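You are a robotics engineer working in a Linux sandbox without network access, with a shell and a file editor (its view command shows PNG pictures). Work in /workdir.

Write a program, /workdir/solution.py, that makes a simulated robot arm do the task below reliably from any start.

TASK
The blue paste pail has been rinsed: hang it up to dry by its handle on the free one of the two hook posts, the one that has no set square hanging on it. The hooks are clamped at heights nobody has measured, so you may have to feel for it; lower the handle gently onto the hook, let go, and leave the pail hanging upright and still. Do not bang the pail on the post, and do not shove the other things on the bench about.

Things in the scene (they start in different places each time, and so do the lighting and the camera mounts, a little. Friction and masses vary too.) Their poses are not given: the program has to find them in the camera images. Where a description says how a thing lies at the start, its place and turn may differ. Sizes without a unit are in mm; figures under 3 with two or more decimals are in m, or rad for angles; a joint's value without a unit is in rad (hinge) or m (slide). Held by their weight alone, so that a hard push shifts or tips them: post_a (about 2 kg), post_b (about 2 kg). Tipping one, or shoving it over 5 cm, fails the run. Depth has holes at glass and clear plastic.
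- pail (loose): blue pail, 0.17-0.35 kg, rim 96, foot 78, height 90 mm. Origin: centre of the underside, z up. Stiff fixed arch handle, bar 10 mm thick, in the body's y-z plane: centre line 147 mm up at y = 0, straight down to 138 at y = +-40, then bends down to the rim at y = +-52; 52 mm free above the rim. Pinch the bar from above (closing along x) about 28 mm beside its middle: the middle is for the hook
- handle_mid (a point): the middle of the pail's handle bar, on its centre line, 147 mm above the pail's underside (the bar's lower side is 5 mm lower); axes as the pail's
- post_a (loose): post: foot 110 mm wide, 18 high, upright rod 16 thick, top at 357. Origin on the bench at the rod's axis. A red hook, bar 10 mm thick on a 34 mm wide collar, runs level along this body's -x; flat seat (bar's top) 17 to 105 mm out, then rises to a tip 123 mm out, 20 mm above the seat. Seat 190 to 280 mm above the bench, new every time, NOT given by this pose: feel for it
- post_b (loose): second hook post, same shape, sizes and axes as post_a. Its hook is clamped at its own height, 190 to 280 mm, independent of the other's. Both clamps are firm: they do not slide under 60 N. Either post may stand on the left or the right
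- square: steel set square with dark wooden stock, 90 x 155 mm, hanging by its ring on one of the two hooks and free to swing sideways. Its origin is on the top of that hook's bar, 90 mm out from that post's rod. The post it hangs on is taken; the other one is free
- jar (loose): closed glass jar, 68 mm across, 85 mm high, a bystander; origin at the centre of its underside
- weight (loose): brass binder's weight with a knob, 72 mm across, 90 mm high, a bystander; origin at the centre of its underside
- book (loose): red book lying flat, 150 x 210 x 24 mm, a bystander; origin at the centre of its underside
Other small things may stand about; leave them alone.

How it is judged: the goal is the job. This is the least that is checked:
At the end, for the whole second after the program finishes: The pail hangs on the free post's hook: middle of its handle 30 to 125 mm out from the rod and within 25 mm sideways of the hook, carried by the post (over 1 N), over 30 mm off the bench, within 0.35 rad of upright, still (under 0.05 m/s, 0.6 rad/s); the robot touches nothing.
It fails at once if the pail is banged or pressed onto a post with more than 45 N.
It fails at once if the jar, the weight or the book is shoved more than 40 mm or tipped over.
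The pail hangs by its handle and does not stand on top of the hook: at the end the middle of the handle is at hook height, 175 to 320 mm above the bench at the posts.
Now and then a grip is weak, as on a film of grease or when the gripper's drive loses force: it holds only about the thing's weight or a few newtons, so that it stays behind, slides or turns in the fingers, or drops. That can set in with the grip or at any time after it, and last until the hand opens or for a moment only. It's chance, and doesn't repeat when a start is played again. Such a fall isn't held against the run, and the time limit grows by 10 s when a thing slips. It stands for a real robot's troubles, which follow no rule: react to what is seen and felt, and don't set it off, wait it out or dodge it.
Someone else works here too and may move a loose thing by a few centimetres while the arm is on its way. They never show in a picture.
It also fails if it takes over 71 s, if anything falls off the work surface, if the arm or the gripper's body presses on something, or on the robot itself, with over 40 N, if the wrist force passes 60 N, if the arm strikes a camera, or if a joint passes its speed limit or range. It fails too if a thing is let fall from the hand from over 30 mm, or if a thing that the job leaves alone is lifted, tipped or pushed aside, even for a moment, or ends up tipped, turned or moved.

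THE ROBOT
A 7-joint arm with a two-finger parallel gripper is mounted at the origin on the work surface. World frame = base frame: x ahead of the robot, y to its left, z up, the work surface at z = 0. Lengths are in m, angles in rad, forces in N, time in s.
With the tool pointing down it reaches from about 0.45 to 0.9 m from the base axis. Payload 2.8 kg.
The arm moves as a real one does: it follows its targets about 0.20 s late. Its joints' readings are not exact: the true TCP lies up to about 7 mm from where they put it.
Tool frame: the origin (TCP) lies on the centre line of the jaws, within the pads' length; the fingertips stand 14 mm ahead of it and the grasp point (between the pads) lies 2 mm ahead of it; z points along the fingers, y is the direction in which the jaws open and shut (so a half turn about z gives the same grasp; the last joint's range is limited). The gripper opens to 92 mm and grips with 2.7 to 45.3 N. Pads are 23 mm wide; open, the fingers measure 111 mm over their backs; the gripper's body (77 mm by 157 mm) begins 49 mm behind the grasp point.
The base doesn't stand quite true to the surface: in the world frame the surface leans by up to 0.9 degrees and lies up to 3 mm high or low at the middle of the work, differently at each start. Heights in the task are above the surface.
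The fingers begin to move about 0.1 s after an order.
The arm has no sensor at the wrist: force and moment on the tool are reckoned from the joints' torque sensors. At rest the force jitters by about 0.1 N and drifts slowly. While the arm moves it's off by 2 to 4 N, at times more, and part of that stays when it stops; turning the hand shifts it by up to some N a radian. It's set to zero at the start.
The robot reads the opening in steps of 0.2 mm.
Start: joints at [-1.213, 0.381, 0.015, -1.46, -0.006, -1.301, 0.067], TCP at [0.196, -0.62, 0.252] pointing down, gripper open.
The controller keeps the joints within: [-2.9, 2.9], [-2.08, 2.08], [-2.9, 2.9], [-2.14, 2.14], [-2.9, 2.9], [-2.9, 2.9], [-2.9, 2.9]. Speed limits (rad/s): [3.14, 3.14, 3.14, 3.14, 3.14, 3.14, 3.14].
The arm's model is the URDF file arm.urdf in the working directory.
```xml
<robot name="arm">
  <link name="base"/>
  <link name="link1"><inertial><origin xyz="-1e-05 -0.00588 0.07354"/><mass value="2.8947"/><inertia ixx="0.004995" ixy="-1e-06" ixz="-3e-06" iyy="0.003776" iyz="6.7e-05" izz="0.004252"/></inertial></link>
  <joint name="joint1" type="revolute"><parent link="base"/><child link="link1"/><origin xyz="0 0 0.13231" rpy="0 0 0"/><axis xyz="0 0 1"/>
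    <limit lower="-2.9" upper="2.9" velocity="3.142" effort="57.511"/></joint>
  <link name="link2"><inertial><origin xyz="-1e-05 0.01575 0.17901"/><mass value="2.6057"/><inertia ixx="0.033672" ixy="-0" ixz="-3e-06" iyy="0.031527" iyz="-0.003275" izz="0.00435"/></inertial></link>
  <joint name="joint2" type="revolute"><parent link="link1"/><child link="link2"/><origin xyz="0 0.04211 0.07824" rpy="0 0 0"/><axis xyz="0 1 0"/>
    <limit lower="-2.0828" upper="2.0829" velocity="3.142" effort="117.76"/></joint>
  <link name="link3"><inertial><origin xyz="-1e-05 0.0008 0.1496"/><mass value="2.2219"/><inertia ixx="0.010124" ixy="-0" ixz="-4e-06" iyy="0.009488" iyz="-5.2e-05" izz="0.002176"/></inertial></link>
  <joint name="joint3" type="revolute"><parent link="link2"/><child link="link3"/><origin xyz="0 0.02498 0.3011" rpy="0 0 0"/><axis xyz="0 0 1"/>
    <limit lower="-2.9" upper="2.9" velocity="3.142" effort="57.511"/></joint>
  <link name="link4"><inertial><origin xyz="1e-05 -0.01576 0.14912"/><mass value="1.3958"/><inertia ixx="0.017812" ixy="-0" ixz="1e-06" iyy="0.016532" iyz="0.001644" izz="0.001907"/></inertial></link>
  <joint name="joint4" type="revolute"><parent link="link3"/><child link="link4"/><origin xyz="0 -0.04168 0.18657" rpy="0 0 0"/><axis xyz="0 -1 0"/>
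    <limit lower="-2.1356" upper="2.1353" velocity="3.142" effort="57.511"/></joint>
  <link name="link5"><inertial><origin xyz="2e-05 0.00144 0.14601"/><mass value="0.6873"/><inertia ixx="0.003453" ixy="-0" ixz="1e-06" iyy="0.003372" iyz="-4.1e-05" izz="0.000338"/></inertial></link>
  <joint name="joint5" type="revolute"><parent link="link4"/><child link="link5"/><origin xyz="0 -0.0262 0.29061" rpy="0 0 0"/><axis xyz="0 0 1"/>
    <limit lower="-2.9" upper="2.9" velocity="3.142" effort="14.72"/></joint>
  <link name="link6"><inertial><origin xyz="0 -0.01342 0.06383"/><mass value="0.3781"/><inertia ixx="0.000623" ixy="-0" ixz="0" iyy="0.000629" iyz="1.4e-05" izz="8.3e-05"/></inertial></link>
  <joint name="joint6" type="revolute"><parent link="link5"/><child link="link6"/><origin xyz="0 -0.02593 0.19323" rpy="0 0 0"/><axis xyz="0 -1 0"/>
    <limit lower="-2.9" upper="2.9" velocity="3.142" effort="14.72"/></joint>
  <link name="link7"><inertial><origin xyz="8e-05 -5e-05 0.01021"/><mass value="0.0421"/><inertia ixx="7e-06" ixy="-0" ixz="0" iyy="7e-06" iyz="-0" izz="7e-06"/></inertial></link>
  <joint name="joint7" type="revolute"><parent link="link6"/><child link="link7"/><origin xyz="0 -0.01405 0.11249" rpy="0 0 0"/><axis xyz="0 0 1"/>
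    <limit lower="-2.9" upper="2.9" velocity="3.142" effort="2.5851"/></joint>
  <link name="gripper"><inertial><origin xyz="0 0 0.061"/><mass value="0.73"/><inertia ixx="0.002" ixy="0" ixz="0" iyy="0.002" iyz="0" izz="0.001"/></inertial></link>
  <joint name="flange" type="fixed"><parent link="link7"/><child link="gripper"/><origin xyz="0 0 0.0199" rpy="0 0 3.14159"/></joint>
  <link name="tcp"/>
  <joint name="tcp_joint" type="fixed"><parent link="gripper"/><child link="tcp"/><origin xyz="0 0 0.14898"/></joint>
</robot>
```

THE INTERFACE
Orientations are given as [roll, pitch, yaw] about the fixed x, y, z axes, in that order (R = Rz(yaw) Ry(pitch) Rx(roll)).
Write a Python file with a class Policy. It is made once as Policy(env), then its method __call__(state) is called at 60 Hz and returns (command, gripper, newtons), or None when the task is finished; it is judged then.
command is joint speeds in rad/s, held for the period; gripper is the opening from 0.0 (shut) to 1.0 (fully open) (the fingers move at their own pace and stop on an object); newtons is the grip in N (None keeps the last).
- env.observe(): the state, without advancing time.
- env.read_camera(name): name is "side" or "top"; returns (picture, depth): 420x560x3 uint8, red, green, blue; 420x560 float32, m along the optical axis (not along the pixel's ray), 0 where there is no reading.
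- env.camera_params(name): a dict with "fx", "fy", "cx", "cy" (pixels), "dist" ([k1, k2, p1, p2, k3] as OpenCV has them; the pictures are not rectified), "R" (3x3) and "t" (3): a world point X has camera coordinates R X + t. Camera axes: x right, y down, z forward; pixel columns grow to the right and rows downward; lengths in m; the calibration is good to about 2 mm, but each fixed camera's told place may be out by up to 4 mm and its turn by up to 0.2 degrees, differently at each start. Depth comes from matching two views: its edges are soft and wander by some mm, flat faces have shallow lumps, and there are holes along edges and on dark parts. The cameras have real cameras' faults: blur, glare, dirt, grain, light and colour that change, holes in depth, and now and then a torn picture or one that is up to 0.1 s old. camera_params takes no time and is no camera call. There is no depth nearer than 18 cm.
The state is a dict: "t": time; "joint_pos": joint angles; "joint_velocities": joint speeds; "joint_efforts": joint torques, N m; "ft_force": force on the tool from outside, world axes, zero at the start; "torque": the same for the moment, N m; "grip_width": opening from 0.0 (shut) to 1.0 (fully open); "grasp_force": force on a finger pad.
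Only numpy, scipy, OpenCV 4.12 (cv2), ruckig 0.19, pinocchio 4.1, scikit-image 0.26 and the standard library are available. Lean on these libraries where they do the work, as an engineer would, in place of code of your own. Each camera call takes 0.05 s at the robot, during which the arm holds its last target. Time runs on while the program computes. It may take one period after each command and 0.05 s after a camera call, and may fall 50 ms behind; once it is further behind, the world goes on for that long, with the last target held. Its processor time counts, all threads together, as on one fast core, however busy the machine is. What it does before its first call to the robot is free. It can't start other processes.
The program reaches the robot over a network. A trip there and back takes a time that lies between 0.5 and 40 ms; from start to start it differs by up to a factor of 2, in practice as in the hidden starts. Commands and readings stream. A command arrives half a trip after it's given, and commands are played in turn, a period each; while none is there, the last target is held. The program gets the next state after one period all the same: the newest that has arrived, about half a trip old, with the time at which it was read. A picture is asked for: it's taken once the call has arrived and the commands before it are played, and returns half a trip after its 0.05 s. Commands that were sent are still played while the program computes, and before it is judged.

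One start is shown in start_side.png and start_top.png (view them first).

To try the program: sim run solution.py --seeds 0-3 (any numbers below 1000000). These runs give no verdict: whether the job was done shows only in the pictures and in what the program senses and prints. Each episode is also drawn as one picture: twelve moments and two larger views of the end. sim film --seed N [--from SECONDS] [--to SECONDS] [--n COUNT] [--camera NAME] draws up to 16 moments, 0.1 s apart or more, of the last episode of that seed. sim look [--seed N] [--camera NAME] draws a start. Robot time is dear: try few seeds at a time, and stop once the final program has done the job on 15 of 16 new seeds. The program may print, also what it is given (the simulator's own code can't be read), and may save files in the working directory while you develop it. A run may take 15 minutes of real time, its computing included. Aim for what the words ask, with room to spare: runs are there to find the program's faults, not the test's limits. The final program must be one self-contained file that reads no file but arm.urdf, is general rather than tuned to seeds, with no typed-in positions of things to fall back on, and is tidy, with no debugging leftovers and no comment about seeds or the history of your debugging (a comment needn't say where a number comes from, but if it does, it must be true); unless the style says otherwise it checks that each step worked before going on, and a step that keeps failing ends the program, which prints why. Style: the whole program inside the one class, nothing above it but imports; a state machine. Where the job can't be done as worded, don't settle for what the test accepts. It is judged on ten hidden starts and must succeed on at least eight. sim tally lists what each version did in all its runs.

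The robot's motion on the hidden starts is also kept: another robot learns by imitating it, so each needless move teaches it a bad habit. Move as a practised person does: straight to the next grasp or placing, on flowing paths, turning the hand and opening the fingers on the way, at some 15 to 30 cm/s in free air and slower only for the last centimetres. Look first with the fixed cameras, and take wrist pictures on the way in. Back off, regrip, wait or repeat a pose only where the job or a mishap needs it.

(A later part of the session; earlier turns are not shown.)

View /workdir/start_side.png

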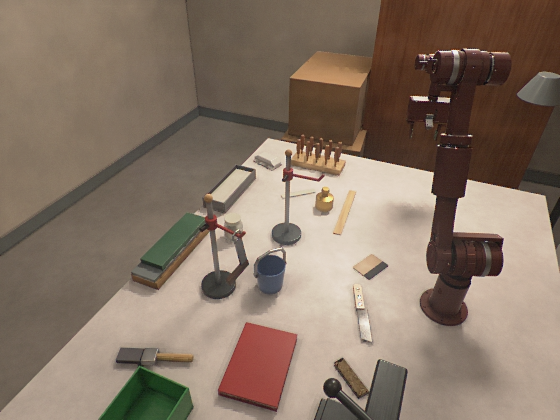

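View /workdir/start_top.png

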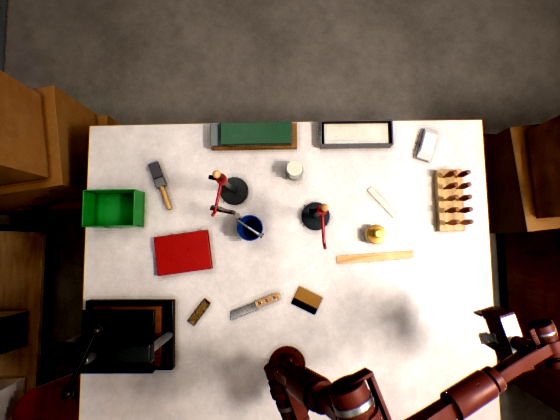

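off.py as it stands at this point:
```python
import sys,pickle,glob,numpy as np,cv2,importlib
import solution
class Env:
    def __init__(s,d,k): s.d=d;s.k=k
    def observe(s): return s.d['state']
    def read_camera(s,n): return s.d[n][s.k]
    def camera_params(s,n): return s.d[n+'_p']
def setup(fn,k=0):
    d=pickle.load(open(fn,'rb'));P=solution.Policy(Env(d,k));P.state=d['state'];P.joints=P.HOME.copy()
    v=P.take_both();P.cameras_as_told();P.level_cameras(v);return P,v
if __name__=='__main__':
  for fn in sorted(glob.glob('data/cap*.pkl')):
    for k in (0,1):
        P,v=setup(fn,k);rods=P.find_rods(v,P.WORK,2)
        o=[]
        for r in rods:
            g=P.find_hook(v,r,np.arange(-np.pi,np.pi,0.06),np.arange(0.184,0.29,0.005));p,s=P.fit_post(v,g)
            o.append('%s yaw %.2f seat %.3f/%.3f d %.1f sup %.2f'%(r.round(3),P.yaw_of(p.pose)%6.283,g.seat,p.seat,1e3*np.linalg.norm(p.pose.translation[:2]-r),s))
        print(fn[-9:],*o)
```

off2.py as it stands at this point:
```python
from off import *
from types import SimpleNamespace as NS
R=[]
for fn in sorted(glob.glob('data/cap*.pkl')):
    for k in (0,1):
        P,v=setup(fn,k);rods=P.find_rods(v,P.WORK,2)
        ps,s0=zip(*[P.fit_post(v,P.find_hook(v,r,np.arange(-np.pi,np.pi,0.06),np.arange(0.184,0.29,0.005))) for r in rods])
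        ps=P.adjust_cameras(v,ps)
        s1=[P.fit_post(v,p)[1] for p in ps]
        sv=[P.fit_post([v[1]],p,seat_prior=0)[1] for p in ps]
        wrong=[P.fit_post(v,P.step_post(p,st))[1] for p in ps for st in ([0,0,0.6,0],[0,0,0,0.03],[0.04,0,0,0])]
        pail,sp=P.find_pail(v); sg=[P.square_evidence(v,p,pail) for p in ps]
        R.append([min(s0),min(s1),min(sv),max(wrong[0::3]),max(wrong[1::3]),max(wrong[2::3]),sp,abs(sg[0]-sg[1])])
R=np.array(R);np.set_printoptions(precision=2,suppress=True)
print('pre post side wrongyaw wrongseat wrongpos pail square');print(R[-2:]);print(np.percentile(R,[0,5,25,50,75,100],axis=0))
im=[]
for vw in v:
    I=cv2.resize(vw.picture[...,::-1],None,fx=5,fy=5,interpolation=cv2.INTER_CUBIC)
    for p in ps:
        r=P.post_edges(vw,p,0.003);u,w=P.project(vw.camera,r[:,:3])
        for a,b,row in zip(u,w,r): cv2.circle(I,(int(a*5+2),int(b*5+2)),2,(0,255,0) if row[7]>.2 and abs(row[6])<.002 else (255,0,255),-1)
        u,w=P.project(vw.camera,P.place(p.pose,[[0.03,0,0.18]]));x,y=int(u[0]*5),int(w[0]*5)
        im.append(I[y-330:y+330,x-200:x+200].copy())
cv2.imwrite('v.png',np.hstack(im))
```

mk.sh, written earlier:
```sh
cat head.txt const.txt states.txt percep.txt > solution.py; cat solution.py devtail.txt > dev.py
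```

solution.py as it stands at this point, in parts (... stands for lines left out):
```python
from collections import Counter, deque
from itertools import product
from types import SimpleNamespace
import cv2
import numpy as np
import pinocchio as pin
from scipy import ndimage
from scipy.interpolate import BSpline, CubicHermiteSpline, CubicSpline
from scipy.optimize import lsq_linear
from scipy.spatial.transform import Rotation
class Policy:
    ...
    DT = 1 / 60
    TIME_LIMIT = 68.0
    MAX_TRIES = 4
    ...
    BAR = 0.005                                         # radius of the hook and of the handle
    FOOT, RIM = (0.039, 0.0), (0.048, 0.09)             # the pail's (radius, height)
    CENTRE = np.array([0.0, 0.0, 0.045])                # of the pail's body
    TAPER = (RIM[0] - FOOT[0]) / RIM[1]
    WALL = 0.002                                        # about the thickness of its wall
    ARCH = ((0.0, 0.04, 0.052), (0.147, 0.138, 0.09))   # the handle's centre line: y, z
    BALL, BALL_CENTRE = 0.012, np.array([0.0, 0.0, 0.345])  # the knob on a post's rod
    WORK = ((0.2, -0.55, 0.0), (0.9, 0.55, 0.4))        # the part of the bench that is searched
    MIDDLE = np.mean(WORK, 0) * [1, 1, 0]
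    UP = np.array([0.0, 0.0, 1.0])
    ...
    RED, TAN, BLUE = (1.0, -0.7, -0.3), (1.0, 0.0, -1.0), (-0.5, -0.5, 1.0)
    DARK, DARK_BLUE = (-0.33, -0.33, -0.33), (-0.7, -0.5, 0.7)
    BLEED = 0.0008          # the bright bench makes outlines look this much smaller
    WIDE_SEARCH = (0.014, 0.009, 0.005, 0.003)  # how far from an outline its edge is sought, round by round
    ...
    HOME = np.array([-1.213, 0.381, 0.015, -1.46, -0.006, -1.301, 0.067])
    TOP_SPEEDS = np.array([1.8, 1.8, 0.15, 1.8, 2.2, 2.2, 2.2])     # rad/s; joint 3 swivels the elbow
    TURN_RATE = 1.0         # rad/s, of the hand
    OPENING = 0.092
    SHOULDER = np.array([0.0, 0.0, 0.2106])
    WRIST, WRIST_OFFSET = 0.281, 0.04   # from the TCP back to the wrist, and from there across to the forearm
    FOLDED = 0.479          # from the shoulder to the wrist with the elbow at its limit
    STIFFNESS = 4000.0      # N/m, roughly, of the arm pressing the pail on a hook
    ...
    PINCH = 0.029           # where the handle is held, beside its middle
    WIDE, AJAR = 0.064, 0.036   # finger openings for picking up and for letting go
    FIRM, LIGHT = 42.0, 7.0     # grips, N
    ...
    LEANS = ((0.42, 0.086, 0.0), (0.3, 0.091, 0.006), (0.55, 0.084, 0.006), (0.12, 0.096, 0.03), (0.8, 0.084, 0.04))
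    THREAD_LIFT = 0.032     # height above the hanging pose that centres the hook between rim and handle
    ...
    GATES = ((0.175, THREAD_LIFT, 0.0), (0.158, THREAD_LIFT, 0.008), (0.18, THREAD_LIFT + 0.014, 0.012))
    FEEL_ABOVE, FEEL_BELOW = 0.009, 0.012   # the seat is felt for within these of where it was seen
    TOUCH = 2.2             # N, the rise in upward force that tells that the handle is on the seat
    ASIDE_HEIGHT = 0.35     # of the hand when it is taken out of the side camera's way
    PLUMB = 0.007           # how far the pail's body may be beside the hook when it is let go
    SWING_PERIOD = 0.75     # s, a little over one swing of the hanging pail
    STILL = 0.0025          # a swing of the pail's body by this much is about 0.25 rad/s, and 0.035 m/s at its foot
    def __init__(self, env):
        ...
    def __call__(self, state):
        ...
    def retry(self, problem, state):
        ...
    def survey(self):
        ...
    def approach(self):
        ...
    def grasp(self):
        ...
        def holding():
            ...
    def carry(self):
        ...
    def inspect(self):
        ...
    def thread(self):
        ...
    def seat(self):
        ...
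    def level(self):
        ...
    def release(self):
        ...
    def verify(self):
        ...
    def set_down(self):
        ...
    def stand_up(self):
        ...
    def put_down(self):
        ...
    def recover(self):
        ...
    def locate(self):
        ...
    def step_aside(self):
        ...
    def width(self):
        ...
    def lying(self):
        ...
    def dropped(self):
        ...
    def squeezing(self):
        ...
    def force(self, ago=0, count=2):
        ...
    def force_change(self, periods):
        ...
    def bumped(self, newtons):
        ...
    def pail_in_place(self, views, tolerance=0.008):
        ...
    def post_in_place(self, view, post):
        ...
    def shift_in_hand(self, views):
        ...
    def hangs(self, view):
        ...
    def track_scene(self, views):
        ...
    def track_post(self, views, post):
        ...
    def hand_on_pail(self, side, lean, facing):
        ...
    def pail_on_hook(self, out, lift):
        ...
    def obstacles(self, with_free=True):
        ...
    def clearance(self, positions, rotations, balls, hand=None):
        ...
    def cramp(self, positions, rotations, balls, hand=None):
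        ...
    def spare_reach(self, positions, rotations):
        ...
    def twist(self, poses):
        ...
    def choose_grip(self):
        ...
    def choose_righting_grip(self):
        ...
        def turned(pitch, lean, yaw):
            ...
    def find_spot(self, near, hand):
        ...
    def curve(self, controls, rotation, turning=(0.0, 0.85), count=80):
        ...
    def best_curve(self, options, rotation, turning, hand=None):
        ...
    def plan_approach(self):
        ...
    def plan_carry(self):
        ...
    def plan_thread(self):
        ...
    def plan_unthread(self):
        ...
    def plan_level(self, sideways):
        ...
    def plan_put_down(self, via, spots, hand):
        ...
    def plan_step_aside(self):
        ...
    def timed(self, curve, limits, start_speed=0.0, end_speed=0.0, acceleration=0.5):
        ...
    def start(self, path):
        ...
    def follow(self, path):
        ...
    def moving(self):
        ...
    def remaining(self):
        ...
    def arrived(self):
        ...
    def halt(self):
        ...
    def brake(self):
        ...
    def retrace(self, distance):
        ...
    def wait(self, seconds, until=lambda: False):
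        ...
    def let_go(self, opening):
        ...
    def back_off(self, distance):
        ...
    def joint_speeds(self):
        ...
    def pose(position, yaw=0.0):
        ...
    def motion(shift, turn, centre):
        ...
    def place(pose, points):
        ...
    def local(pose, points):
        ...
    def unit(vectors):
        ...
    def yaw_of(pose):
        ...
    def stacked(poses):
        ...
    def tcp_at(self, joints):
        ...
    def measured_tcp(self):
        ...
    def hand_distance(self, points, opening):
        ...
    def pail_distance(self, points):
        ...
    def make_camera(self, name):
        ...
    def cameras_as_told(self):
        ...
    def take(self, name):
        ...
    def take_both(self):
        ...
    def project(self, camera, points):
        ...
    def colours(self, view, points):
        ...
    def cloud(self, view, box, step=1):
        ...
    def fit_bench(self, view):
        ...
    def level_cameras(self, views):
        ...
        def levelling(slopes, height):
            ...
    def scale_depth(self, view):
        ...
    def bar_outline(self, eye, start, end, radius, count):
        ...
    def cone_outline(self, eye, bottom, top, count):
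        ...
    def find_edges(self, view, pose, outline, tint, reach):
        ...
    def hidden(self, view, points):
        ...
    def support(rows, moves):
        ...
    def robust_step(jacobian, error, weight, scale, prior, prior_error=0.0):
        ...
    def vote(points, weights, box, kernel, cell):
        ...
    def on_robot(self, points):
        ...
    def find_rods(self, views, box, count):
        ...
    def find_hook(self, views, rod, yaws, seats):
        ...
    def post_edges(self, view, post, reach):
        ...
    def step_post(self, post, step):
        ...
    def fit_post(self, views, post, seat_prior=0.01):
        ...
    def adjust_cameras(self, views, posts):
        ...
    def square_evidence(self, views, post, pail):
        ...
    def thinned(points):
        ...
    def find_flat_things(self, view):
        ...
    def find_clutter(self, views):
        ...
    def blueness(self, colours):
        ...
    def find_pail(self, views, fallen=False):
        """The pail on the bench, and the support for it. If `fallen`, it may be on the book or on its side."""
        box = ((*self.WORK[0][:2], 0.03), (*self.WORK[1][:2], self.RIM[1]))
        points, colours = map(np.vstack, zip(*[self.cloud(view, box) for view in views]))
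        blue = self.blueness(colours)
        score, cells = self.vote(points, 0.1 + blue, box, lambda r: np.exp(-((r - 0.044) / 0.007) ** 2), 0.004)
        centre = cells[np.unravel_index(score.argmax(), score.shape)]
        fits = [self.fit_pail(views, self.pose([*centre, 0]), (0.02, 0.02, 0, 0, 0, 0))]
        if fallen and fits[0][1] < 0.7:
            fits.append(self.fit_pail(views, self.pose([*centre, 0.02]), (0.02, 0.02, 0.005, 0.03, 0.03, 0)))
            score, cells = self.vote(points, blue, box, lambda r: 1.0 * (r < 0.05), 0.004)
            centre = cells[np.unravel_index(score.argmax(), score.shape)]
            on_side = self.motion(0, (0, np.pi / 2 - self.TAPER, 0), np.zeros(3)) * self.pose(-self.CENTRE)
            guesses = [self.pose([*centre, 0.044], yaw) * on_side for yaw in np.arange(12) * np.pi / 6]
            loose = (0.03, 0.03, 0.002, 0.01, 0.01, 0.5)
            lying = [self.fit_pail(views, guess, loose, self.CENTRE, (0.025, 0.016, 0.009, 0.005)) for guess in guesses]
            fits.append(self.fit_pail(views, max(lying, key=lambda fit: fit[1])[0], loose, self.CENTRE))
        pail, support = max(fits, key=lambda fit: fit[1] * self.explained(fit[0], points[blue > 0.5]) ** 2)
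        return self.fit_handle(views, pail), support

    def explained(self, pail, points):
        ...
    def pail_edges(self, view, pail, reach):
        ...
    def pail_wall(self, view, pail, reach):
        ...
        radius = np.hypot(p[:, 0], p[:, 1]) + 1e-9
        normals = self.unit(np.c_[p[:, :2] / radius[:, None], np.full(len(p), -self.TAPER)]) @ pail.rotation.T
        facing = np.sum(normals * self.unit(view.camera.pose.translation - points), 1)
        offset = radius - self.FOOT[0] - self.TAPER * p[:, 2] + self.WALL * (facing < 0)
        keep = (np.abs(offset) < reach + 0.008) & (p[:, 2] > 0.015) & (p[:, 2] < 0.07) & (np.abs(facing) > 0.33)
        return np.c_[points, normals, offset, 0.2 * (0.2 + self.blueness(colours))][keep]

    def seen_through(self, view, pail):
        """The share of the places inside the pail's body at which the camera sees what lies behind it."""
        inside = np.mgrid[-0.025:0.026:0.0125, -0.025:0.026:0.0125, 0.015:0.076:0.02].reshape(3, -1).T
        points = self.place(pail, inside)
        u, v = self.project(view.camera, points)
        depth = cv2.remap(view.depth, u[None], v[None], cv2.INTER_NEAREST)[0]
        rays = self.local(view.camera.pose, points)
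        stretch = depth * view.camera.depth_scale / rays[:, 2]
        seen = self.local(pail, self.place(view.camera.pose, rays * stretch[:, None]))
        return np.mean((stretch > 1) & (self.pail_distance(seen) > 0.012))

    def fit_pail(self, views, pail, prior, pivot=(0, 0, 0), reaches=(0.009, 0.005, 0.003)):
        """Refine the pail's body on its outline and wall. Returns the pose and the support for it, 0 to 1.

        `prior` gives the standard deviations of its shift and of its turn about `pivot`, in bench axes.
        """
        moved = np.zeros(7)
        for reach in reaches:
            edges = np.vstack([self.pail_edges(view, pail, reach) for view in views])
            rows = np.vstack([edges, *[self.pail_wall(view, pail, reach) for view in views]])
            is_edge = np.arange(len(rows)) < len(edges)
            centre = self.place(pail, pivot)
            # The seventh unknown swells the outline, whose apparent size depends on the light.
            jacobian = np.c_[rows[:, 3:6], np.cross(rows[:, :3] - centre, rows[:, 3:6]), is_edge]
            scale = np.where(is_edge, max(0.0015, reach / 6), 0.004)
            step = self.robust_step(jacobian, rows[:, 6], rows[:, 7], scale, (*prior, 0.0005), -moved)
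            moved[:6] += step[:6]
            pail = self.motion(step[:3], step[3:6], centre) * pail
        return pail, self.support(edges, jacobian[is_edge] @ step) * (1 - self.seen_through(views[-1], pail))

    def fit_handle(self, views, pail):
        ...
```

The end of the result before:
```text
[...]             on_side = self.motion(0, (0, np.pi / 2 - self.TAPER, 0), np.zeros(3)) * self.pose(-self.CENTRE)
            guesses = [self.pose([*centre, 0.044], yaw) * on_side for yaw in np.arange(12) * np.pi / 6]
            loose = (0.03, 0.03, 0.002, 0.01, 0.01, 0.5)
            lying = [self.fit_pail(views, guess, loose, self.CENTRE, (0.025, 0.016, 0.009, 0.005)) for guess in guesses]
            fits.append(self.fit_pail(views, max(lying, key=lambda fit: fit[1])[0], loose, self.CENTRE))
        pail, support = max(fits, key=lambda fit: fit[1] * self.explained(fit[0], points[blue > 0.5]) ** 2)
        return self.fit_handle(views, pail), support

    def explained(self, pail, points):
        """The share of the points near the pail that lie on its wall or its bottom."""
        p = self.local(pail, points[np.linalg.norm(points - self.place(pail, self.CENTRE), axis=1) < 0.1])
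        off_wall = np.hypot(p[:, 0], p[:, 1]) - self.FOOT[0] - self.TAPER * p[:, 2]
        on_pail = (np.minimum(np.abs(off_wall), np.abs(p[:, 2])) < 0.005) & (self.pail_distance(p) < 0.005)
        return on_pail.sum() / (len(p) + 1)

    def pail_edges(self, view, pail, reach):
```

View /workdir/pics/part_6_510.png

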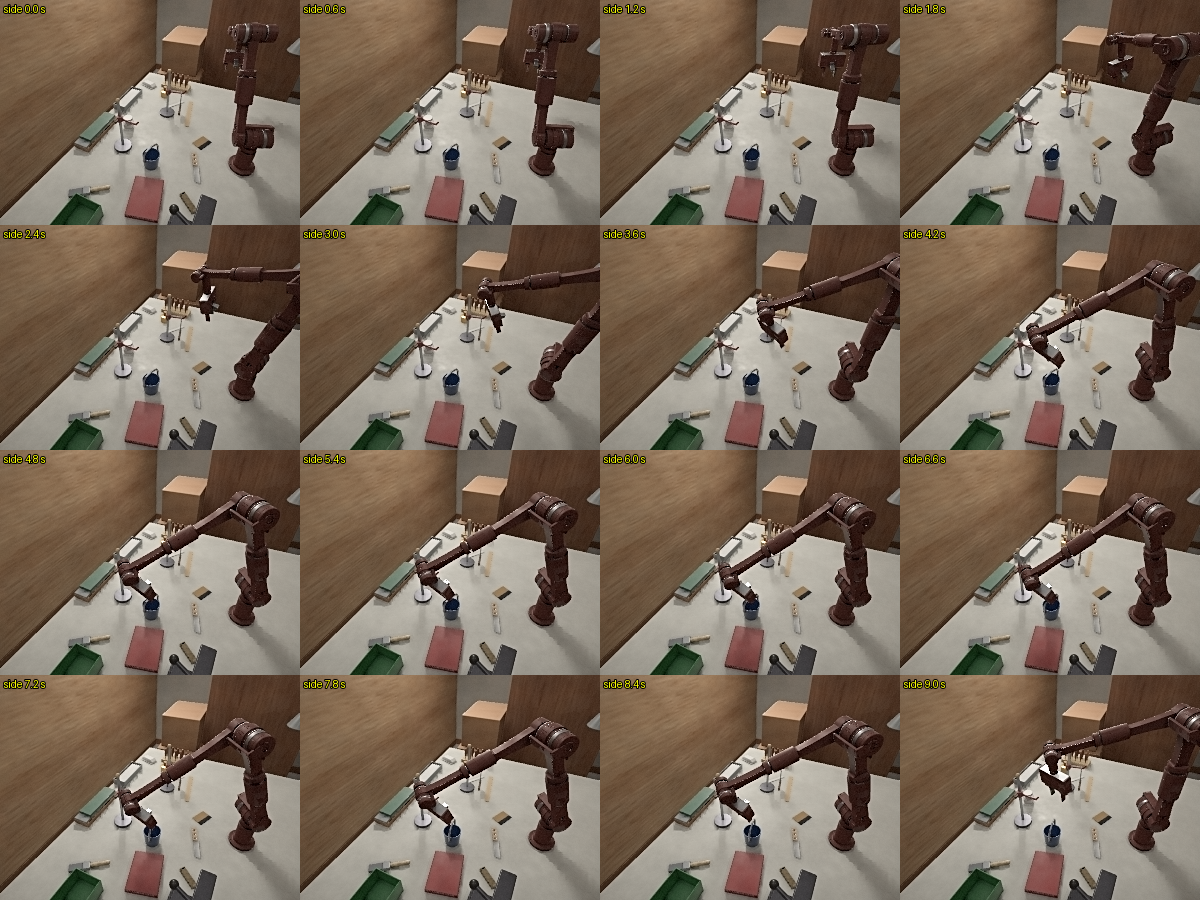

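```bash
cd /workdir && cat > off3.py <<'E'
import sys,pickle,numpy as np,cv2,solution
from types import SimpleNamespace as NS
np.set_printoptions(precision=3,suppress=True)
def load(fn):
    d=pickle.load(open(fn,'rb'))
    P=solution.Policy(NS(camera_params=lambda n:d['params'][n+'_p']))
    for k,v in d['keep'].items(): setattr(P,k,v)
    V=[(t,st,NS(camera=P.cameras[n],picture=pic,depth=dep,tcp=tcp),obs) for t,st,n,pic,dep,obs,tcp in d['pics']]
    return P,V
if __name__=='__main__':
  P,V=load(sys.argv[1]);im=[]
  for t,st,v,obs in V[:5]:
    P.state=obs
    p,s=P.fit_pail([v],P.pail,(0.02,0.02,0,0,0,0))
    print('%.1f'%t,st,'sup %.2f'%s,'through %.2f'%P.seen_through(v,p),(p.translation-P.pail.translation)*1e3,'n',len(P.pail_edges(v,p,.003)),'wall',len(P.pail_wall(v,p,.003)))
    I=cv2.resize(v.picture[...,::-1],None,fx=5,fy=5,interpolation=cv2.INTER_CUBIC)
    u,w=P.project(v.camera,P.place(p,[[0.0,0,0.06]]));x,y=int(u[0]*5),int(w[0]*5)
    z=P.local(v.camera.pose,P.place(p,[[0.0,0,0.06]]))[0,2]
    D=cv2.applyColorMap(np.clip((v.depth-z)*1000+128,0,255).astype(np.uint8),cv2.COLORMAP_JET)*(v.depth>0)[...,None]
    D=cv2.resize(D,None,fx=5,fy=5,interpolation=cv2.INTER_NEAREST)
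    r=P.pail_edges(v,p,0.003);u,w=P.project(v.camera,r[:,:3])
    for a,b,row in zip(u,w,r): cv2.circle(I,(int(a*5+2),int(b*5+2)),2,(0,255,0) if row[7]>.2 and abs(row[6])<.002 else (255,0,255),-1)
    im.append(np.vstack([J[y-180:y+180,x-160:x+160] for J in (I,D)]))
  cv2.imwrite('v.png',np.hstack(im))
  for a in (0,3):
    vs=[V[a][2],V[a+1][2]];P.state=V[a][3]
    for f in (False,True):
        p,s=P.find_pail(vs,f);print(a,f,p.translation,p.rotation[2,2],P.yaw_of(p),s)
E
python3 off3.py logs/*.pkl
```

View /workdir/v.png

```text
0.0 survey sup 0.87 through 0.00 [-0.093 -0.222 -0.   ] n 61 wall 0
0.0 survey sup 0.41 through 0.00 [ 1.584  0.76  -0.   ] n 66 wall 575
4.4 approach sup 0.45 through 0.00 [ 2.489  0.97  -0.   ] n 66 wall 517
5.5 grasp sup 0.83 through 0.00 [-0.087  0.097 -0.   ] n 59 wall 0
5.5 grasp sup 0.66 through 0.00 [ 2.367  2.61  -0.   ] n 50 wall 368
0 False [ 0.451  0.214 -0.   ] 1.0 -0.3385524501230799 0.5748031496062992
0 True [0.453 0.215 0.008] 0.9993823373540297 -0.33305412445227434 0.5234375
3 False [ 0.451  0.215 -0.   ] 1.0 -0.30831198501066764 0.6509433962264151
3 True [ 0.451  0.215 -0.   ] 1.0 -0.30831198501066764 0.6509433962264151
```

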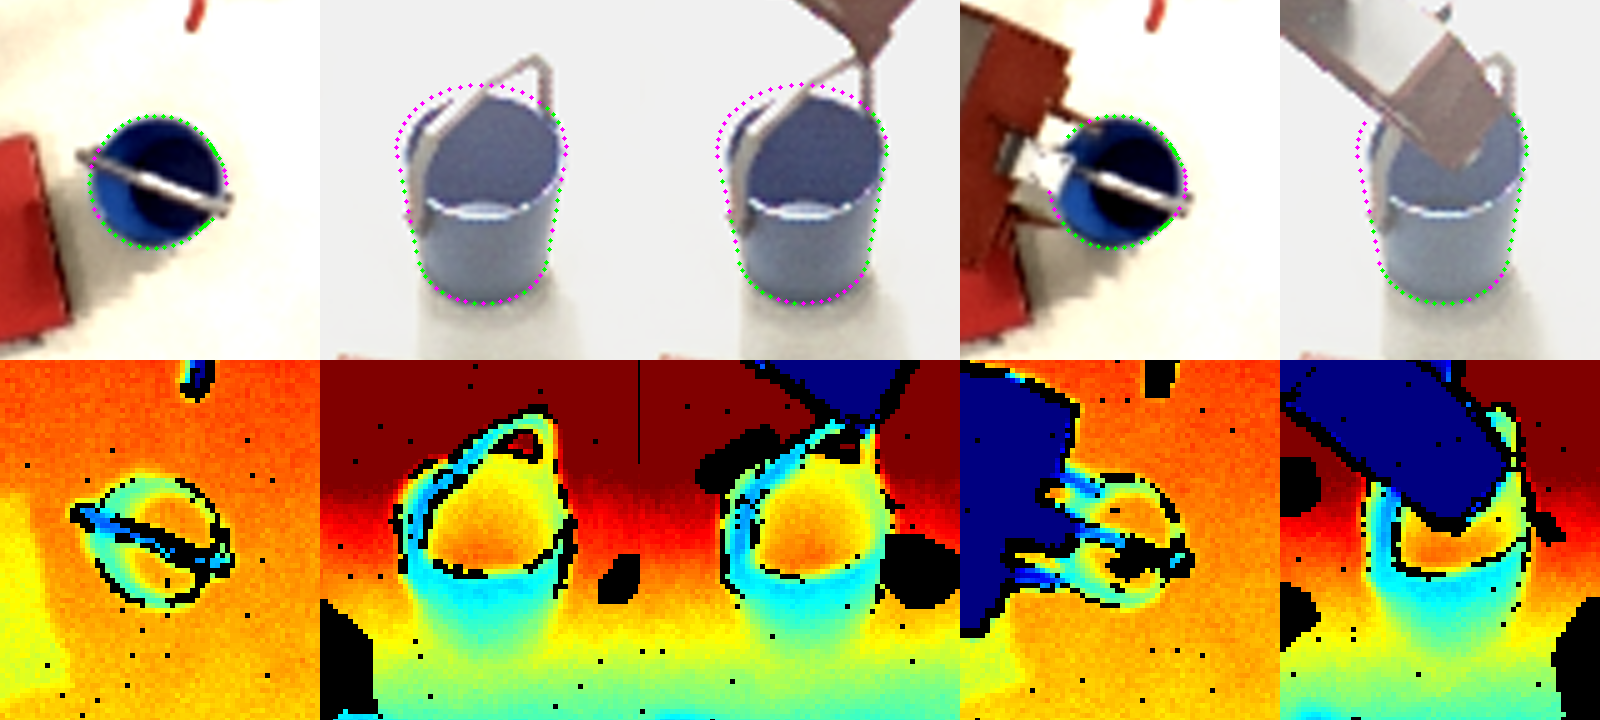

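```bash
cd /workdir && cat > cap2.py <<'E'
import numpy as np,pickle
class Policy:
    def __init__(s,env): s.env=env; s.d={'side':[],'top':[]}
    def __call__(s,st):
        if st['t']>=0.8*len(s.d['side']):
            for c in ('top','side'): s.d[c].append(s.env.read_camera(c)); s.d[c+'_p']=s.env.camera_params(c)
            s.d['state']=st
        if len(s.d['side'])>=12: pickle.dump(s.d,open('data/glare.pkl','wb')); return None
        return np.zeros(7),1.0,None
E
sim run cap2.py --seeds 510 | head -1
cat > off4.py <<'E'
from off import *
import types
np.set_printoptions(precision=2,suppress=True,linewidth=200)
def wall(self,view,pail):
    angle,z=np.mgrid[0:2*np.pi:0.2,0.02:0.07:0.015].reshape(2,-1)
    radial=np.c_[np.cos(angle),np.sin(angle),0*z]
    points=self.place(pail,radial*(self.FOOT[0]+self.TAPER*z)[:,None]+z[:,None]*self.UP)
    facing=np.sum((radial@pail.rotation.T)*self.unit(view.camera.pose.translation-points),1)
    u,v=self.project(view.camera,points)
    depth=cv2.remap(view.depth,u[None],v[None],cv2.INTER_NEAREST)[0]*view.camera.depth_scale
    gap=(depth-self.local(view.camera.pose,points)[:,2])[(facing>0.35)&(depth>0)]
    return np.sum(np.abs(gap)<0.007)/max(np.sum(gap>-0.075),20)
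def scene(fn,k):
    P,v=setup(fn,k);rods=P.find_rods(v,P.WORK,2)
    ps=[P.fit_post(v,P.find_hook(v,r,np.arange(-np.pi,np.pi,0.06),np.arange(0.184,0.29,0.005)))[0] for r in rods]
    ps=P.adjust_cameras(v,ps);pail,sp=P.find_pail(v);return P,v,ps,pail,sp
if __name__=='__main__':
  P,v,ps,pail,sp=scene('data/glare.pkl',0)
  for k in range(12):
    P.env.k=k;v=P.take_both();p,s=P.fit_pail(v[1:],pail,(0.02,0.02,0,0,0,0));q,sq=P.find_pail(v[1:],True)
    print('edge %.2f wall %.2f'%(s,wall(P,v[1],p)),(p.translation-pail.translation)*1e3,'| fallen',(q.translation-pail.translation)*1e3,'%.2f %.2f yaw %.2f'%(sq,q.rotation[2,2],P.yaw_of(q)),'posts',np.array([P.fit_post(v[1:],x,0)[1] for x in ps]),np.array([P.fit_post(v,x)[1] for x in ps]))
  G=[];B=[]
  for fn in sorted(glob.glob('data/cap*.pkl')):
    P,v,ps,pail,sp=scene(fn,0)
    for r in (0,0.02,0.03,0.05,0.08):
      for a in np.arange(0,6.28,0.8) if r else [0]:
        p,s=P.fit_pail(v[1:],P.pose([r*np.cos(a),r*np.sin(a),0])*pail,(0.02,0.02,0,0,0,0))
        e=np.linalg.norm(p.translation-pail.translation)
        (G if r==0 else B if e>0.01 else []).append([s,wall(P,v[1],p)*(1-P.seen_through(v[1],p))])
  for n,X in(('good',G),('bad',B)):
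    X=np.array(X);X=np.c_[X,np.maximum(X[:,0],X.mean(1))];print(n,len(X));print(np.percentile(X,[0,5,50,95,99,100],axis=0).T)
E
python3 off4.py
```

```text
seed 510: ran (10.22 s)
edge 0.45 wall 0.86 [ 1.45  1.07 -0.  ] | fallen [ 1.56  1.25 -0.  ] 0.50 1.00 yaw -0.50 posts [0.59 0.57] [0.73 0.68]
edge 0.48 wall 0.72 [ 1.47  1.39 -0.  ] | fallen [ 1.77  1.65 -0.  ] 0.53 1.00 yaw -0.49 posts [0.58 0.57] [0.72 0.69]
edge 0.48 wall 0.64 [ 1.99  1.39 -0.  ] | fallen [ 1.95  1.48 -0.  ] 0.52 1.00 yaw -0.49 posts [0.58 0.57] [0.75 0.69]
edge 0.44 wall 0.53 [ 0.66  1.83 -0.  ] | fallen [1.06 1.91 0.  ] 0.45 1.00 yaw -0.51 posts [0.58 0.57] [0.73 0.68]
edge 0.41 wall 0.80 [ 1.44  0.25 -0.  ] | fallen [ 1.33  0.31 -0.  ] 0.38 1.00 yaw -0.50 posts [0.56 0.57] [0.71 0.66]
edge 0.44 wall 0.83 [ 0.53  1.85 -0.  ] | fallen [ 1.04  2.04 -0.  ] 0.48 1.00 yaw -0.52 posts [0.57 0.58] [0.71 0.67]
edge 0.45 wall 0.92 [ 1.67  1.11 -0.  ] | fallen [ 1.8   1.32 -0.  ] 0.48 1.00 yaw -0.49 posts [0.59 0.57] [0.73 0.67]
edge 0.47 wall 0.83 [ 0.54  1.22 -0.  ] | fallen [ 0.49  1.2  -0.  ] 0.50 1.00 yaw -0.51 posts [0.57 0.56] [0.7  0.67]
edge 0.45 wall 0.75 [ 1.22  1.02 -0.  ] | fallen [ 1.33  1.24 -0.  ] 0.53 1.00 yaw -0.49 posts [0.57 0.58] [0.72 0.69]
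edge 0.45 wall 0.64 [ 0.46  1.59 -0.  ] | fallen [ 0.84  1.71 -0.  ] 0.47 1.00 yaw -0.51 posts [0.57 0.57] [0.73 0.68]
edge 0.47 wall 0.78 [ 1.51  1.38 -0.  ] | fallen [ 1.79  1.59 -0.  ] 0.53 1.00 yaw -0.49 posts [0.6  0.58] [0.73 0.68]
edge 0.48 wall 0.81 [ 1.14  0.87 -0.  ] | fallen [ 1.18  0.95 -0.  ] 0.45 1.00 yaw -0.50 posts [0.58 0.57] [0.74 0.68]
good 25
[[0.45 0.64 0.82 0.95 0.99 1.  ]
 [0.44 0.52 0.7  0.86 0.88 0.88]
 [0.6  0.65 0.82 0.95 0.99 1.  ]]
bad 528
[[0.   0.01 0.08 0.23 0.29 0.36]
 [0.   0.   0.05 0.3  0.39 0.71]
 [0.   0.01 0.1  0.24 0.31 0.42]]
```

```bash
cd /workdir && cat > force.txt <<'E'
_Q=Policy
class Policy(_Q):
    forced={'approach':1,'grasp':1,'locate':0}
    def pail_in_place(s,views,tolerance=0.008):
        r=super().pail_in_place(views,tolerance); n=s.running.__name__
        seen,sup=s.fit_pail(views,s.pail,(0.02,0.02,0,0,0,0))
        print('%.1f'%s.state['t'],n,r,'sup %.2f'%sup,np.round(1e3*(seen.translation-s.pail.translation),1))
        if s.forced.get(n):
            s.forced[n]-=1
            if n=='grasp': s.forced['locate']=1
            return False
        return r
    def find_pail(s,views,fallen=False):
        p,sup=super().find_pail(views,fallen); print('find',p.translation.round(3),'%.3f yaw %.2f sup %.2f'%(p.rotation[2,2],s.yaw_of(p),sup)); return p,sup
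E
rm -f logs/*; cat dev.py force.txt > dev_force.py; sim run dev_force.py --seeds 510 | grep -v drawn
```

```text
seed 510: ran (11.27 s, 0.83 s of it while the program computed)
  peaks (forces smoothed over 0.04 s; joint_speed as a share of its limit): {'wrist_N': 0.87, 'joint_speed': 0.24}
  printed:
    find [ 0.451  0.214 -0.   ] 1.000 yaw -0.34 sup 0.57
    4.2 approach True sup 0.53 [ 2.   1.4 -0. ]
    4.5 s: something has been moved
    find [0.453 0.215 0.008] 1.000 yaw -0.34 sup 0.58
    4.8 locate False sup 0.28 [ 1.  -0.5 -0. ]
    4.8 s: cannot see the pail at rest on the bench
    find [0.453 0.215 0.008] 0.999 yaw -0.34 sup 0.46
    7.0 locate False sup 0.24 [ 1.   0.6 -0. ]
    7.0 s: cannot see the pail at rest on the bench
    find [0.453 0.215 0.008] 0.999 yaw -0.33 sup 0.48
    8.3 locate False sup 0.24 [ 1.  -0.2 -0. ]
    8.3 s: cannot see the pail at rest on the bench
    find [0.453 0.215 0.009] 0.999 yaw -0.33 sup 0.47
    9.7 locate False sup 0.27 [ 1.1 -0.  -0. ]
    Giving up: cannot see the pail at rest on the bench, 4 times.
    logs/1799224340_11629.pkl [(0.02, 'approach'), (4.47, 'locate'), (4.78, 'step_aside'), (6.67, 'locate'), (6.97, 'step_aside'), (8.03, 'locate'), (8.29, 'step_aside'), (9.35, 'locate'), (9.7, 'END')]
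1 run
```

```bash
cd /workdir && cp solution.py sol_prev.py && python3 - <<'E'
s=open('solution.py').read()
old=s[s.index('    def seen_through(self'):s.index('    def fit_pail(self')]
new='''    def depth_along(self, view, points):
        """The depth reading towards each point, as a multiple of the point's own depth; 0 where there is none."""
        u, v = self.project(view.camera, points)
        depth = cv2.remap(view.depth, u[None], v[None], cv2.INTER_NEAREST)[0]
        return depth * view.camera.depth_scale / self.local(view.camera.pose, points)[:, 2]

    def seen_through(self, view, pail):
        """The share of the places inside the pail's body at which the camera sees what lies behind it."""
        inside = np.mgrid[-0.025:0.026:0.0125, -0.025:0.026:0.0125, 0.015:0.076:0.02].reshape(3, -1).T
        points, eye = self.place(pail, inside), view.camera.pose.translation
        stretch = self.depth_along(view, points)
        seen = self.local(pail, eye + (points - eye) * stretch[:, None])
        return np.mean((stretch > 1) & (self.pail_distance(seen) > 0.012))

    def wall_support(self, view, pail):
        """The share of the pail's near wall, as far as it is in sight, that the depth readings confirm."""
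        angles, heights = np.mgrid[0:2 * np.pi:0.2, 0.02:0.07:0.015].reshape(2, -1, 1)
        radial = np.c_[np.cos(angles), np.sin(angles), 0 * angles]
        points = self.place(pail, radial * (self.FOOT[0] + self.TAPER * heights) + heights * self.UP)
        sight = view.camera.pose.translation - points
        near = np.sum(radial @ pail.rotation.T * self.unit(sight), 1) > 0.35
        behind = ((self.depth_along(view, points) - 1) * np.linalg.norm(sight, axis=1))[near]
        return np.sum(np.abs(behind) < 0.008) / max(np.sum(behind > -0.075), 20)

'''
s=s.replace(old,new)
old='''        return pail, self.support(edges, jacobian[is_edge] @ step) * (1 - self.seen_through(views[-1], pail))
'''
new='''        # Glare eats into the outline, so depth may make up for some of it.
        outline = self.support(edges, jacobian[is_edge] @ step)
        support = max(outline, (outline + self.wall_support(views[-1], pail)) / 2)
        return pail, support * (1 - self.seen_through(views[-1], pail))
'''
assert old in s
s=s.replace(old,new)
open('solution.py','w').write(s)
E
cat > off5.py <<'E'
import sys,pickle,glob,numpy as np,cv2,solution,sol_prev
from types import SimpleNamespace as NS
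np.set_printoptions(precision=3,suppress=True)
for fn in sorted(glob.glob('old/*.pkl'))+sorted(glob.glob('logs/*.pkl')):
    try: d=pickle.load(open(fn,'rb')); pics=d['pics']; assert len(pics[0])==7 and 'params' in d
    except Exception: continue
    for i,(t,st,n,*_) in enumerate(pics[:-1]):
        if st!='locate' or n!='top' or pics[i+1][2]!='side': continue
        o=[]
        for M in (sol_prev,solution):
            P=M.Policy(NS(camera_params=lambda n:d['params'][n+'_p']))
            for k,v in d['keep'].items(): setattr(P,k,v)
            vs=[NS(camera=P.cameras[n],picture=pic,depth=dep,tcp=tcp) for _,_,n,pic,dep,obs,tcp in pics[i:i+2]];P.state=pics[i][5]
            sc=[];ex=P.explained
            def spy(p,pts): r=ex(p,pts); sc.append('%.0f/%.2f:e%.2f'%(1e3*p.translation[2],p.rotation[2,2],r)); return r
            P.explained=spy
            P.pail,s=P.find_pail(vs,True)
            o.append('z %2.0f up %.2f sup %.2f ok %d'%(1e3*P.pail.translation[2],P.pail.rotation[2,2],s,P.pail_in_place(vs[1:],0.005)))
        print(fn[-16:-4],'%.1f'%t,*o,sc,sep=' | ')
E
python3 off5.py 2>&1 | tail -60
```

```text
220256_12183 | 3.3 | z -0 up 1.00 sup 0.85 ok 1 | z -0 up 1.00 sup 0.85 ok 1 | ['-0/1.00:e0.65']
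220531_28449 | 5.6 | z -0 up 1.00 sup 0.74 ok 1 | z -0 up 1.00 sup 0.74 ok 1 | ['-0/1.00:e0.54']
220810_26533 | 7.3 | z 37 up 0.09 sup 0.81 ok 1 | z 37 up 0.09 sup 0.81 ok 1 | ['0/1.00:e0.29', '18/1.00:e0.31', '37/0.09:e0.84']
220810_26533 | 7.8 | z 38 up 0.09 sup 0.80 ok 1 | z 38 up 0.09 sup 0.86 ok 1 | ['0/1.00:e0.32', '20/1.00:e0.32', '38/0.09:e0.85']
220810_26533 | 8.4 | z 37 up 0.09 sup 0.78 ok 1 | z 37 up 0.09 sup 0.84 ok 1 | ['-0/1.00:e0.30', '20/1.00:e0.33', '37/0.09:e0.85']
220810_26533 | 8.9 | z 39 up 0.09 sup 0.86 ok 1 | z 39 up 0.09 sup 0.89 ok 1 | ['0/1.00:e0.35', '22/1.00:e0.33', '39/0.09:e0.85']
220811_26535 | 7.7 | z 39 up 0.10 sup 0.78 ok 1 | z 39 up 0.10 sup 0.87 ok 1 | ['0/1.00:e0.25', '22/1.00:e0.26', '39/0.10:e0.84']
220811_26535 | 8.2 | z 39 up 0.10 sup 0.78 ok 1 | z 39 up 0.10 sup 0.88 ok 1 | ['0/1.00:e0.29', '23/1.00:e0.29', '39/0.10:e0.87']
220811_26535 | 8.8 | z 39 up 0.10 sup 0.75 ok 1 | z 39 up 0.10 sup 0.80 ok 1 | ['-0/1.00:e0.28', '21/1.00:e0.27', '39/0.10:e0.80']
220811_26535 | 9.3 | z 39 up 0.10 sup 0.76 ok 1 | z 39 up 0.10 sup 0.88 ok 1 | ['-0/1.00:e0.28', '22/1.00:e0.29', '39/0.10:e0.86']
220825_26532 | 7.4 | z -0 up 1.00 sup 0.86 ok 1 | z -0 up 1.00 sup 0.86 ok 1 | ['-0/1.00:e0.54']
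220837_26530 | 7.8 | z 37 up 0.11 sup 0.74 ok 1 | z 37 up 0.11 sup 0.80 ok 1 | ['0/1.00:e0.31', '19/1.00:e0.31', '37/0.11:e0.75']
220837_26530 | 12.4 | z 36 up 0.11 sup 0.81 ok 1 | z 36 up 0.11 sup 0.84 ok 1 | ['-0/1.00:e0.30', '19/1.00:e0.32', '36/0.11:e0.82']
220837_26530 | 16.1 | z 38 up 0.10 sup 0.80 ok 1 | z 38 up 0.10 sup 0.86 ok 1 | ['0/1.00:e0.30', '20/1.00:e0.31', '38/0.10:e0.83']
220837_26530 | 19.6 | z 37 up 0.11 sup 0.82 ok 1 | z 37 up 0.11 sup 0.82 ok 1 | ['0/1.00:e0.36', '21/1.00:e0.38', '37/0.11:e0.81']
9221175_1066 | 7.6 | z 37 up 0.11 sup 0.82 ok 1 | z 37 up 0.11 sup 0.89 ok 1 | ['-0/1.00:e0.27', '20/1.00:e0.28', '37/0.11:e0.88']
9221175_1066 | 17.2 | z 10 up 1.00 sup 0.66 ok 0 | z 10 up 1.00 sup 0.66 ok 0 | ['-0/1.00:e0.59', '10/1.00:e0.67', '40/0.10:e0.34']
9221175_1066 | 18.6 | z 10 up 1.00 sup 0.59 ok 0 | z 10 up 1.00 sup 0.59 ok 0 | ['-0/1.00:e0.65', '10/1.00:e0.70', '42/0.10:e0.40']
9221175_1066 | 19.9 | z 11 up 1.00 sup 0.65 ok 0 | z 11 up 1.00 sup 0.65 ok 0 | ['0/1.00:e0.68', '11/1.00:e0.74', '41/0.10:e0.35']
9221175_1066 | 21.2 | z 11 up 1.00 sup 0.62 ok 0 | z 11 up 1.00 sup 0.62 ok 0 | ['0/1.00:e0.55', '11/1.00:e0.62', '40/0.10:e0.36']
9221176_1064 | 7.6 | z 37 up 0.11 sup 0.81 ok 1 | z 37 up 0.11 sup 0.84 ok 1 | ['0/1.00:e0.28', '19/1.00:e0.29', '37/0.11:e0.86']
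9221176_1064 | 8.9 | z 37 up 0.11 sup 0.83 ok 1 | z 37 up 0.11 sup 0.83 ok 1 | ['-0/1.00:e0.30', '21/1.00:e0.32', '37/0.11:e0.79']
9221176_1064 | 16.0 | z -0 up 1.00 sup 0.95 ok 1 | z -0 up 1.00 sup 0.95 ok 1 | ['-0/1.00:e0.54']
9221178_1067 | 7.2 | z 37 up 0.09 sup 0.78 ok 1 | z 37 up 0.09 sup 0.83 ok 1 | ['-0/1.00:e0.33', '22/1.00:e0.30', '37/0.09:e0.87']
9221178_1067 | 14.0 | z -0 up 1.00 sup 0.83 ok 1 | z -0 up 1.00 sup 0.83 ok 1 | ['-0/1.00:e0.67']
9221227_1063 | 7.0 | z 39 up 0.12 sup 0.85 ok 1 | z 39 up 0.12 sup 0.85 ok 1 | ['0/1.00:e0.31', '21/1.00:e0.33', '39/0.12:e0.83']
9221227_1063 | 11.6 | z 39 up 0.12 sup 0.85 ok 1 | z 39 up 0.12 sup 0.85 ok 1 | ['0/1.00:e0.33', '26/1.00:e0.34', '39/0.12:e0.83']
9221227_1063 | 15.7 | z 39 up 0.11 sup 0.83 ok 1 | z 39 up 0.11 sup 0.84 ok 1 | ['-0/1.00:e0.32', '21/1.00:e0.33', '39/0.11:e0.78']
9221227_1063 | 21.9 | z  0 up 1.00 sup 0.87 ok 1 | z  0 up 1.00 sup 0.87 ok 1 | ['0/1.00:e0.62']
221465_12117 | 7.6 | z 37 up 0.11 sup 0.82 ok 1 | z 37 up 0.11 sup 0.82 ok 1 | ['0/1.00:e0.30', '18/1.00:e0.31', '37/0.11:e0.82']
221465_12117 | 9.5 | z 36 up 0.11 sup 0.83 ok 1 | z 36 up 0.11 sup 0.86 ok 1 | ['-0/1.00:e0.28', '22/1.00:e0.29', '36/0.11:e0.84']
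221465_12117 | 17.6 | z -0 up 1.00 sup 0.71 ok 1 | z -0 up 1.00 sup 0.75 ok 1 | ['-0/1.00:e0.59']
221467_12115 | 7.6 | z 37 up 0.08 sup 0.74 ok 1 | z 37 up 0.08 sup 0.85 ok 1 | ['-0/1.00:e0.26', '20/1.00:e0.29', '37/0.08:e0.88']
221467_12115 | 17.0 | z -0 up 1.00 sup 0.73 ok 1 | z -0 up 1.00 sup 0.73 ok 1 | ['-0/1.00:e0.71']
221552_16667 | 9.1 | z  0 up 1.00 sup 0.78 ok 1 | z  0 up 1.00 sup 0.78 ok 1 | ['0/1.00:e0.71']
221605_16662 | 9.5 | z -0 up 1.00 sup 0.49 ok 1 | z 21 up 1.00 sup 0.51 ok 1 | ['-0/1.00:e0.53', '21/1.00:e0.63', '43/0.10:e0.33']
9221981_7709 | 10.2 | z -0 up 1.00 sup 0.79 ok 1 | z -0 up 1.00 sup 0.79 ok 1 | ['-0/1.00:e0.57']
222154_12746 | 3.0 | z -0 up 1.00 sup 0.92 ok 1 | z -0 up 1.00 sup 0.92 ok 1 | ['-0/1.00:e0.57']
222158_12745 | 3.8 | z  4 up 1.00 sup 0.54 ok 0 | z -0 up 1.00 sup 0.74 ok 1 | ['-0/1.00:e0.70']
222173_12742 | 3.0 | z  0 up 1.00 sup 0.79 ok 1 | z  0 up 1.00 sup 0.79 ok 1 | ['0/1.00:e0.66']
222251_21140 | 8.7 | z 38 up 0.09 sup 0.76 ok 1 | z 38 up 0.09 sup 0.84 ok 1 | ['-0/1.00:e0.26', '18/1.00:e0.27', '38/0.09:e0.88']
222251_21140 | 17.9 | z -0 up 1.00 sup 0.76 ok 1 | z -0 up 1.00 sup 0.84 ok 1 | ['-0/1.00:e0.73']
222295_21144 | 6.1 | z -0 up 1.00 sup 0.85 ok 1 | z -0 up 1.00 sup 0.85 ok 1 | ['-0/1.00:e0.75']
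224340_11629 | 4.5 | z  8 up 1.00 sup 0.58 ok 0 | z -0 up 1.00 sup 0.73 ok 1 | ['-0/1.00:e0.56']
224340_11629 | 6.7 | z  8 up 1.00 sup 0.46 ok 0 | z -0 up 1.00 sup 0.71 ok 1 | ['-0/1.00:e0.65']
224340_11629 | 8.0 | z  8 up 1.00 sup 0.48 ok 0 | z -0 up 1.00 sup 0.73 ok 1 | ['-0/1.00:e0.61']
224340_11629 | 9.4 | z  9 up 1.00 sup 0.47 ok 0 | z  9 up 1.00 sup 0.69 ok 1 | ['-0/1.00:e0.53', '9/1.00:e0.56', '37/0.10:e0.18']
```

```bash
cd /workdir && python3 - <<'E'
s=open('solution.py').read()
old='''        pail, support = max(fits, key=lambda fit: fit[1] * self.explained(fit[0], points[blue > 0.5]) ** 2)
'''
new='''        merits = [support * self.explained(pail, points[blue > 0.5]) ** 2 for pail, support in fits]
        # An unusual pose is believed only if it fits much better than the usual one.
        pail, support = fits[np.argmax(merits) if max(merits) > 2 * merits[0] else 0]
'''
assert old in s
open('solution.py','w').write(s.replace(old,new))
E
awk 'length>120' solution.py; python3 off5.py | cut -d'|' -f1-4 | awk -F'|' '{split($3,a," ");split($4,b," "); if (a[2]!=b[2] || b[8]!=1) print}'; python3 off2.py | tail -6; sh mk.sh; rm -f logs/*; cat dev.py force.txt > dev_force.py; sim run dev_force.py --seeds 510 | grep -v drawn
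```

```text
9221175_1066 | 17.2 | z 10 up 1.00 sup 0.66 ok 0 | z -0 up 1.00 sup 0.67 ok 0 
9221175_1066 | 18.6 | z 10 up 1.00 sup 0.59 ok 0 | z -0 up 1.00 sup 0.64 ok 0 
9221175_1066 | 19.9 | z 11 up 1.00 sup 0.65 ok 0 | z  0 up 1.00 sup 0.63 ok 0 
9221175_1066 | 21.2 | z 11 up 1.00 sup 0.62 ok 0 | z  0 up 1.00 sup 0.65 ok 0 
222158_12745 | 3.8 | z  4 up 1.00 sup 0.54 ok 0 | z -0 up 1.00 sup 0.74 ok 1 
224340_11629 | 4.5 | z  8 up 1.00 sup 0.58 ok 0 | z -0 up 1.00 sup 0.73 ok 1 
224340_11629 | 6.7 | z  8 up 1.00 sup 0.46 ok 0 | z -0 up 1.00 sup 0.71 ok 1 
224340_11629 | 8.0 | z  8 up 1.00 sup 0.48 ok 0 | z -0 up 1.00 sup 0.73 ok 1 
224340_11629 | 9.4 | z  9 up 1.00 sup 0.47 ok 0 | z -0 up 1.00 sup 0.62 ok 1 
[[0.41 0.7  0.65 0.44 0.6  0.21 0.67 0.67]
 [0.52 0.74 0.74 0.46 0.62 0.25 0.7  0.72]
 [0.59 0.8  0.79 0.51 0.66 0.28 0.79 0.83]
 [0.67 0.84 0.83 0.53 0.68 0.3  0.84 0.87]
 [0.71 0.87 0.89 0.55 0.72 0.32 0.86 0.9 ]
 [0.83 0.91 0.95 0.57 0.96 0.35 0.96 0.95]]
seed 510: ran (20.19 s, 1.21 s of it while the program computed)
  peaks (forces smoothed over 0.04 s; joint_speed as a share of its limit): {'wrist_N': 3.23, 'joint_speed': 0.26}
  printed:
    find [ 0.451  0.214 -0.   ] 1.000 yaw -0.34 sup 0.77
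    4.3 approach True sup 0.74 [ 1.4  1.5 -0. ]
    4.5 s: something has been moved
    find [ 0.451  0.215 -0.   ] 1.000 yaw -0.33 sup 0.69
    4.9 locate True sup 0.72 [ 1.7  1.  -0. ]
    6.2 grasp True sup 0.82 [ 0.1  0.5 -0. ]
    7.4 s: missed the pail
    find [ 0.448  0.216 -0.   ] 1.000 yaw -0.31 sup 0.69
    7.8 locate True sup 0.70 [ 2.6  1.  -0. ]
    7.8 s: cannot see the pail at rest on the bench
    find [ 0.447  0.216 -0.   ] 1.000 yaw -0.32 sup 0.69
    10.0 locate True sup 0.64 [ 1.4  0.9 -0. ]
    11.5 approach True sup 0.65 [ 2.4  0.4 -0. ]
    11.7 s: something has been moved
    find [ 0.448  0.216 -0.   ] 1.000 yaw -0.32 sup 0.76
    11.8 locate True sup 0.66 [ 0.4  0.3 -0. ]
    13.1 grasp True sup 0.74 [ 0.1  0.8 -0. ]
    18.6 s: the pail hangs 86 mm from the rod and swings by 2.1 mm.
    logs/1799224494_13015.pkl [(0.02, 'approach'), (4.49, 'locate'), (4.88, 'approach'), (6.17, 'grasp'), (7.44, 'locate'), (7.77, 'step_aside'), (9.67, 'locate'), (10.01, 'approach'), (11.68, 'locate'), (11.82, 'approach'), (13.04, 'grasp'), (13.41, 'carry'), (14.68, 'thread'), (16.24, 'seat'), (16.84, 'release'), (17.85, 'verify'), (18.62, 'END')]
1 run
```

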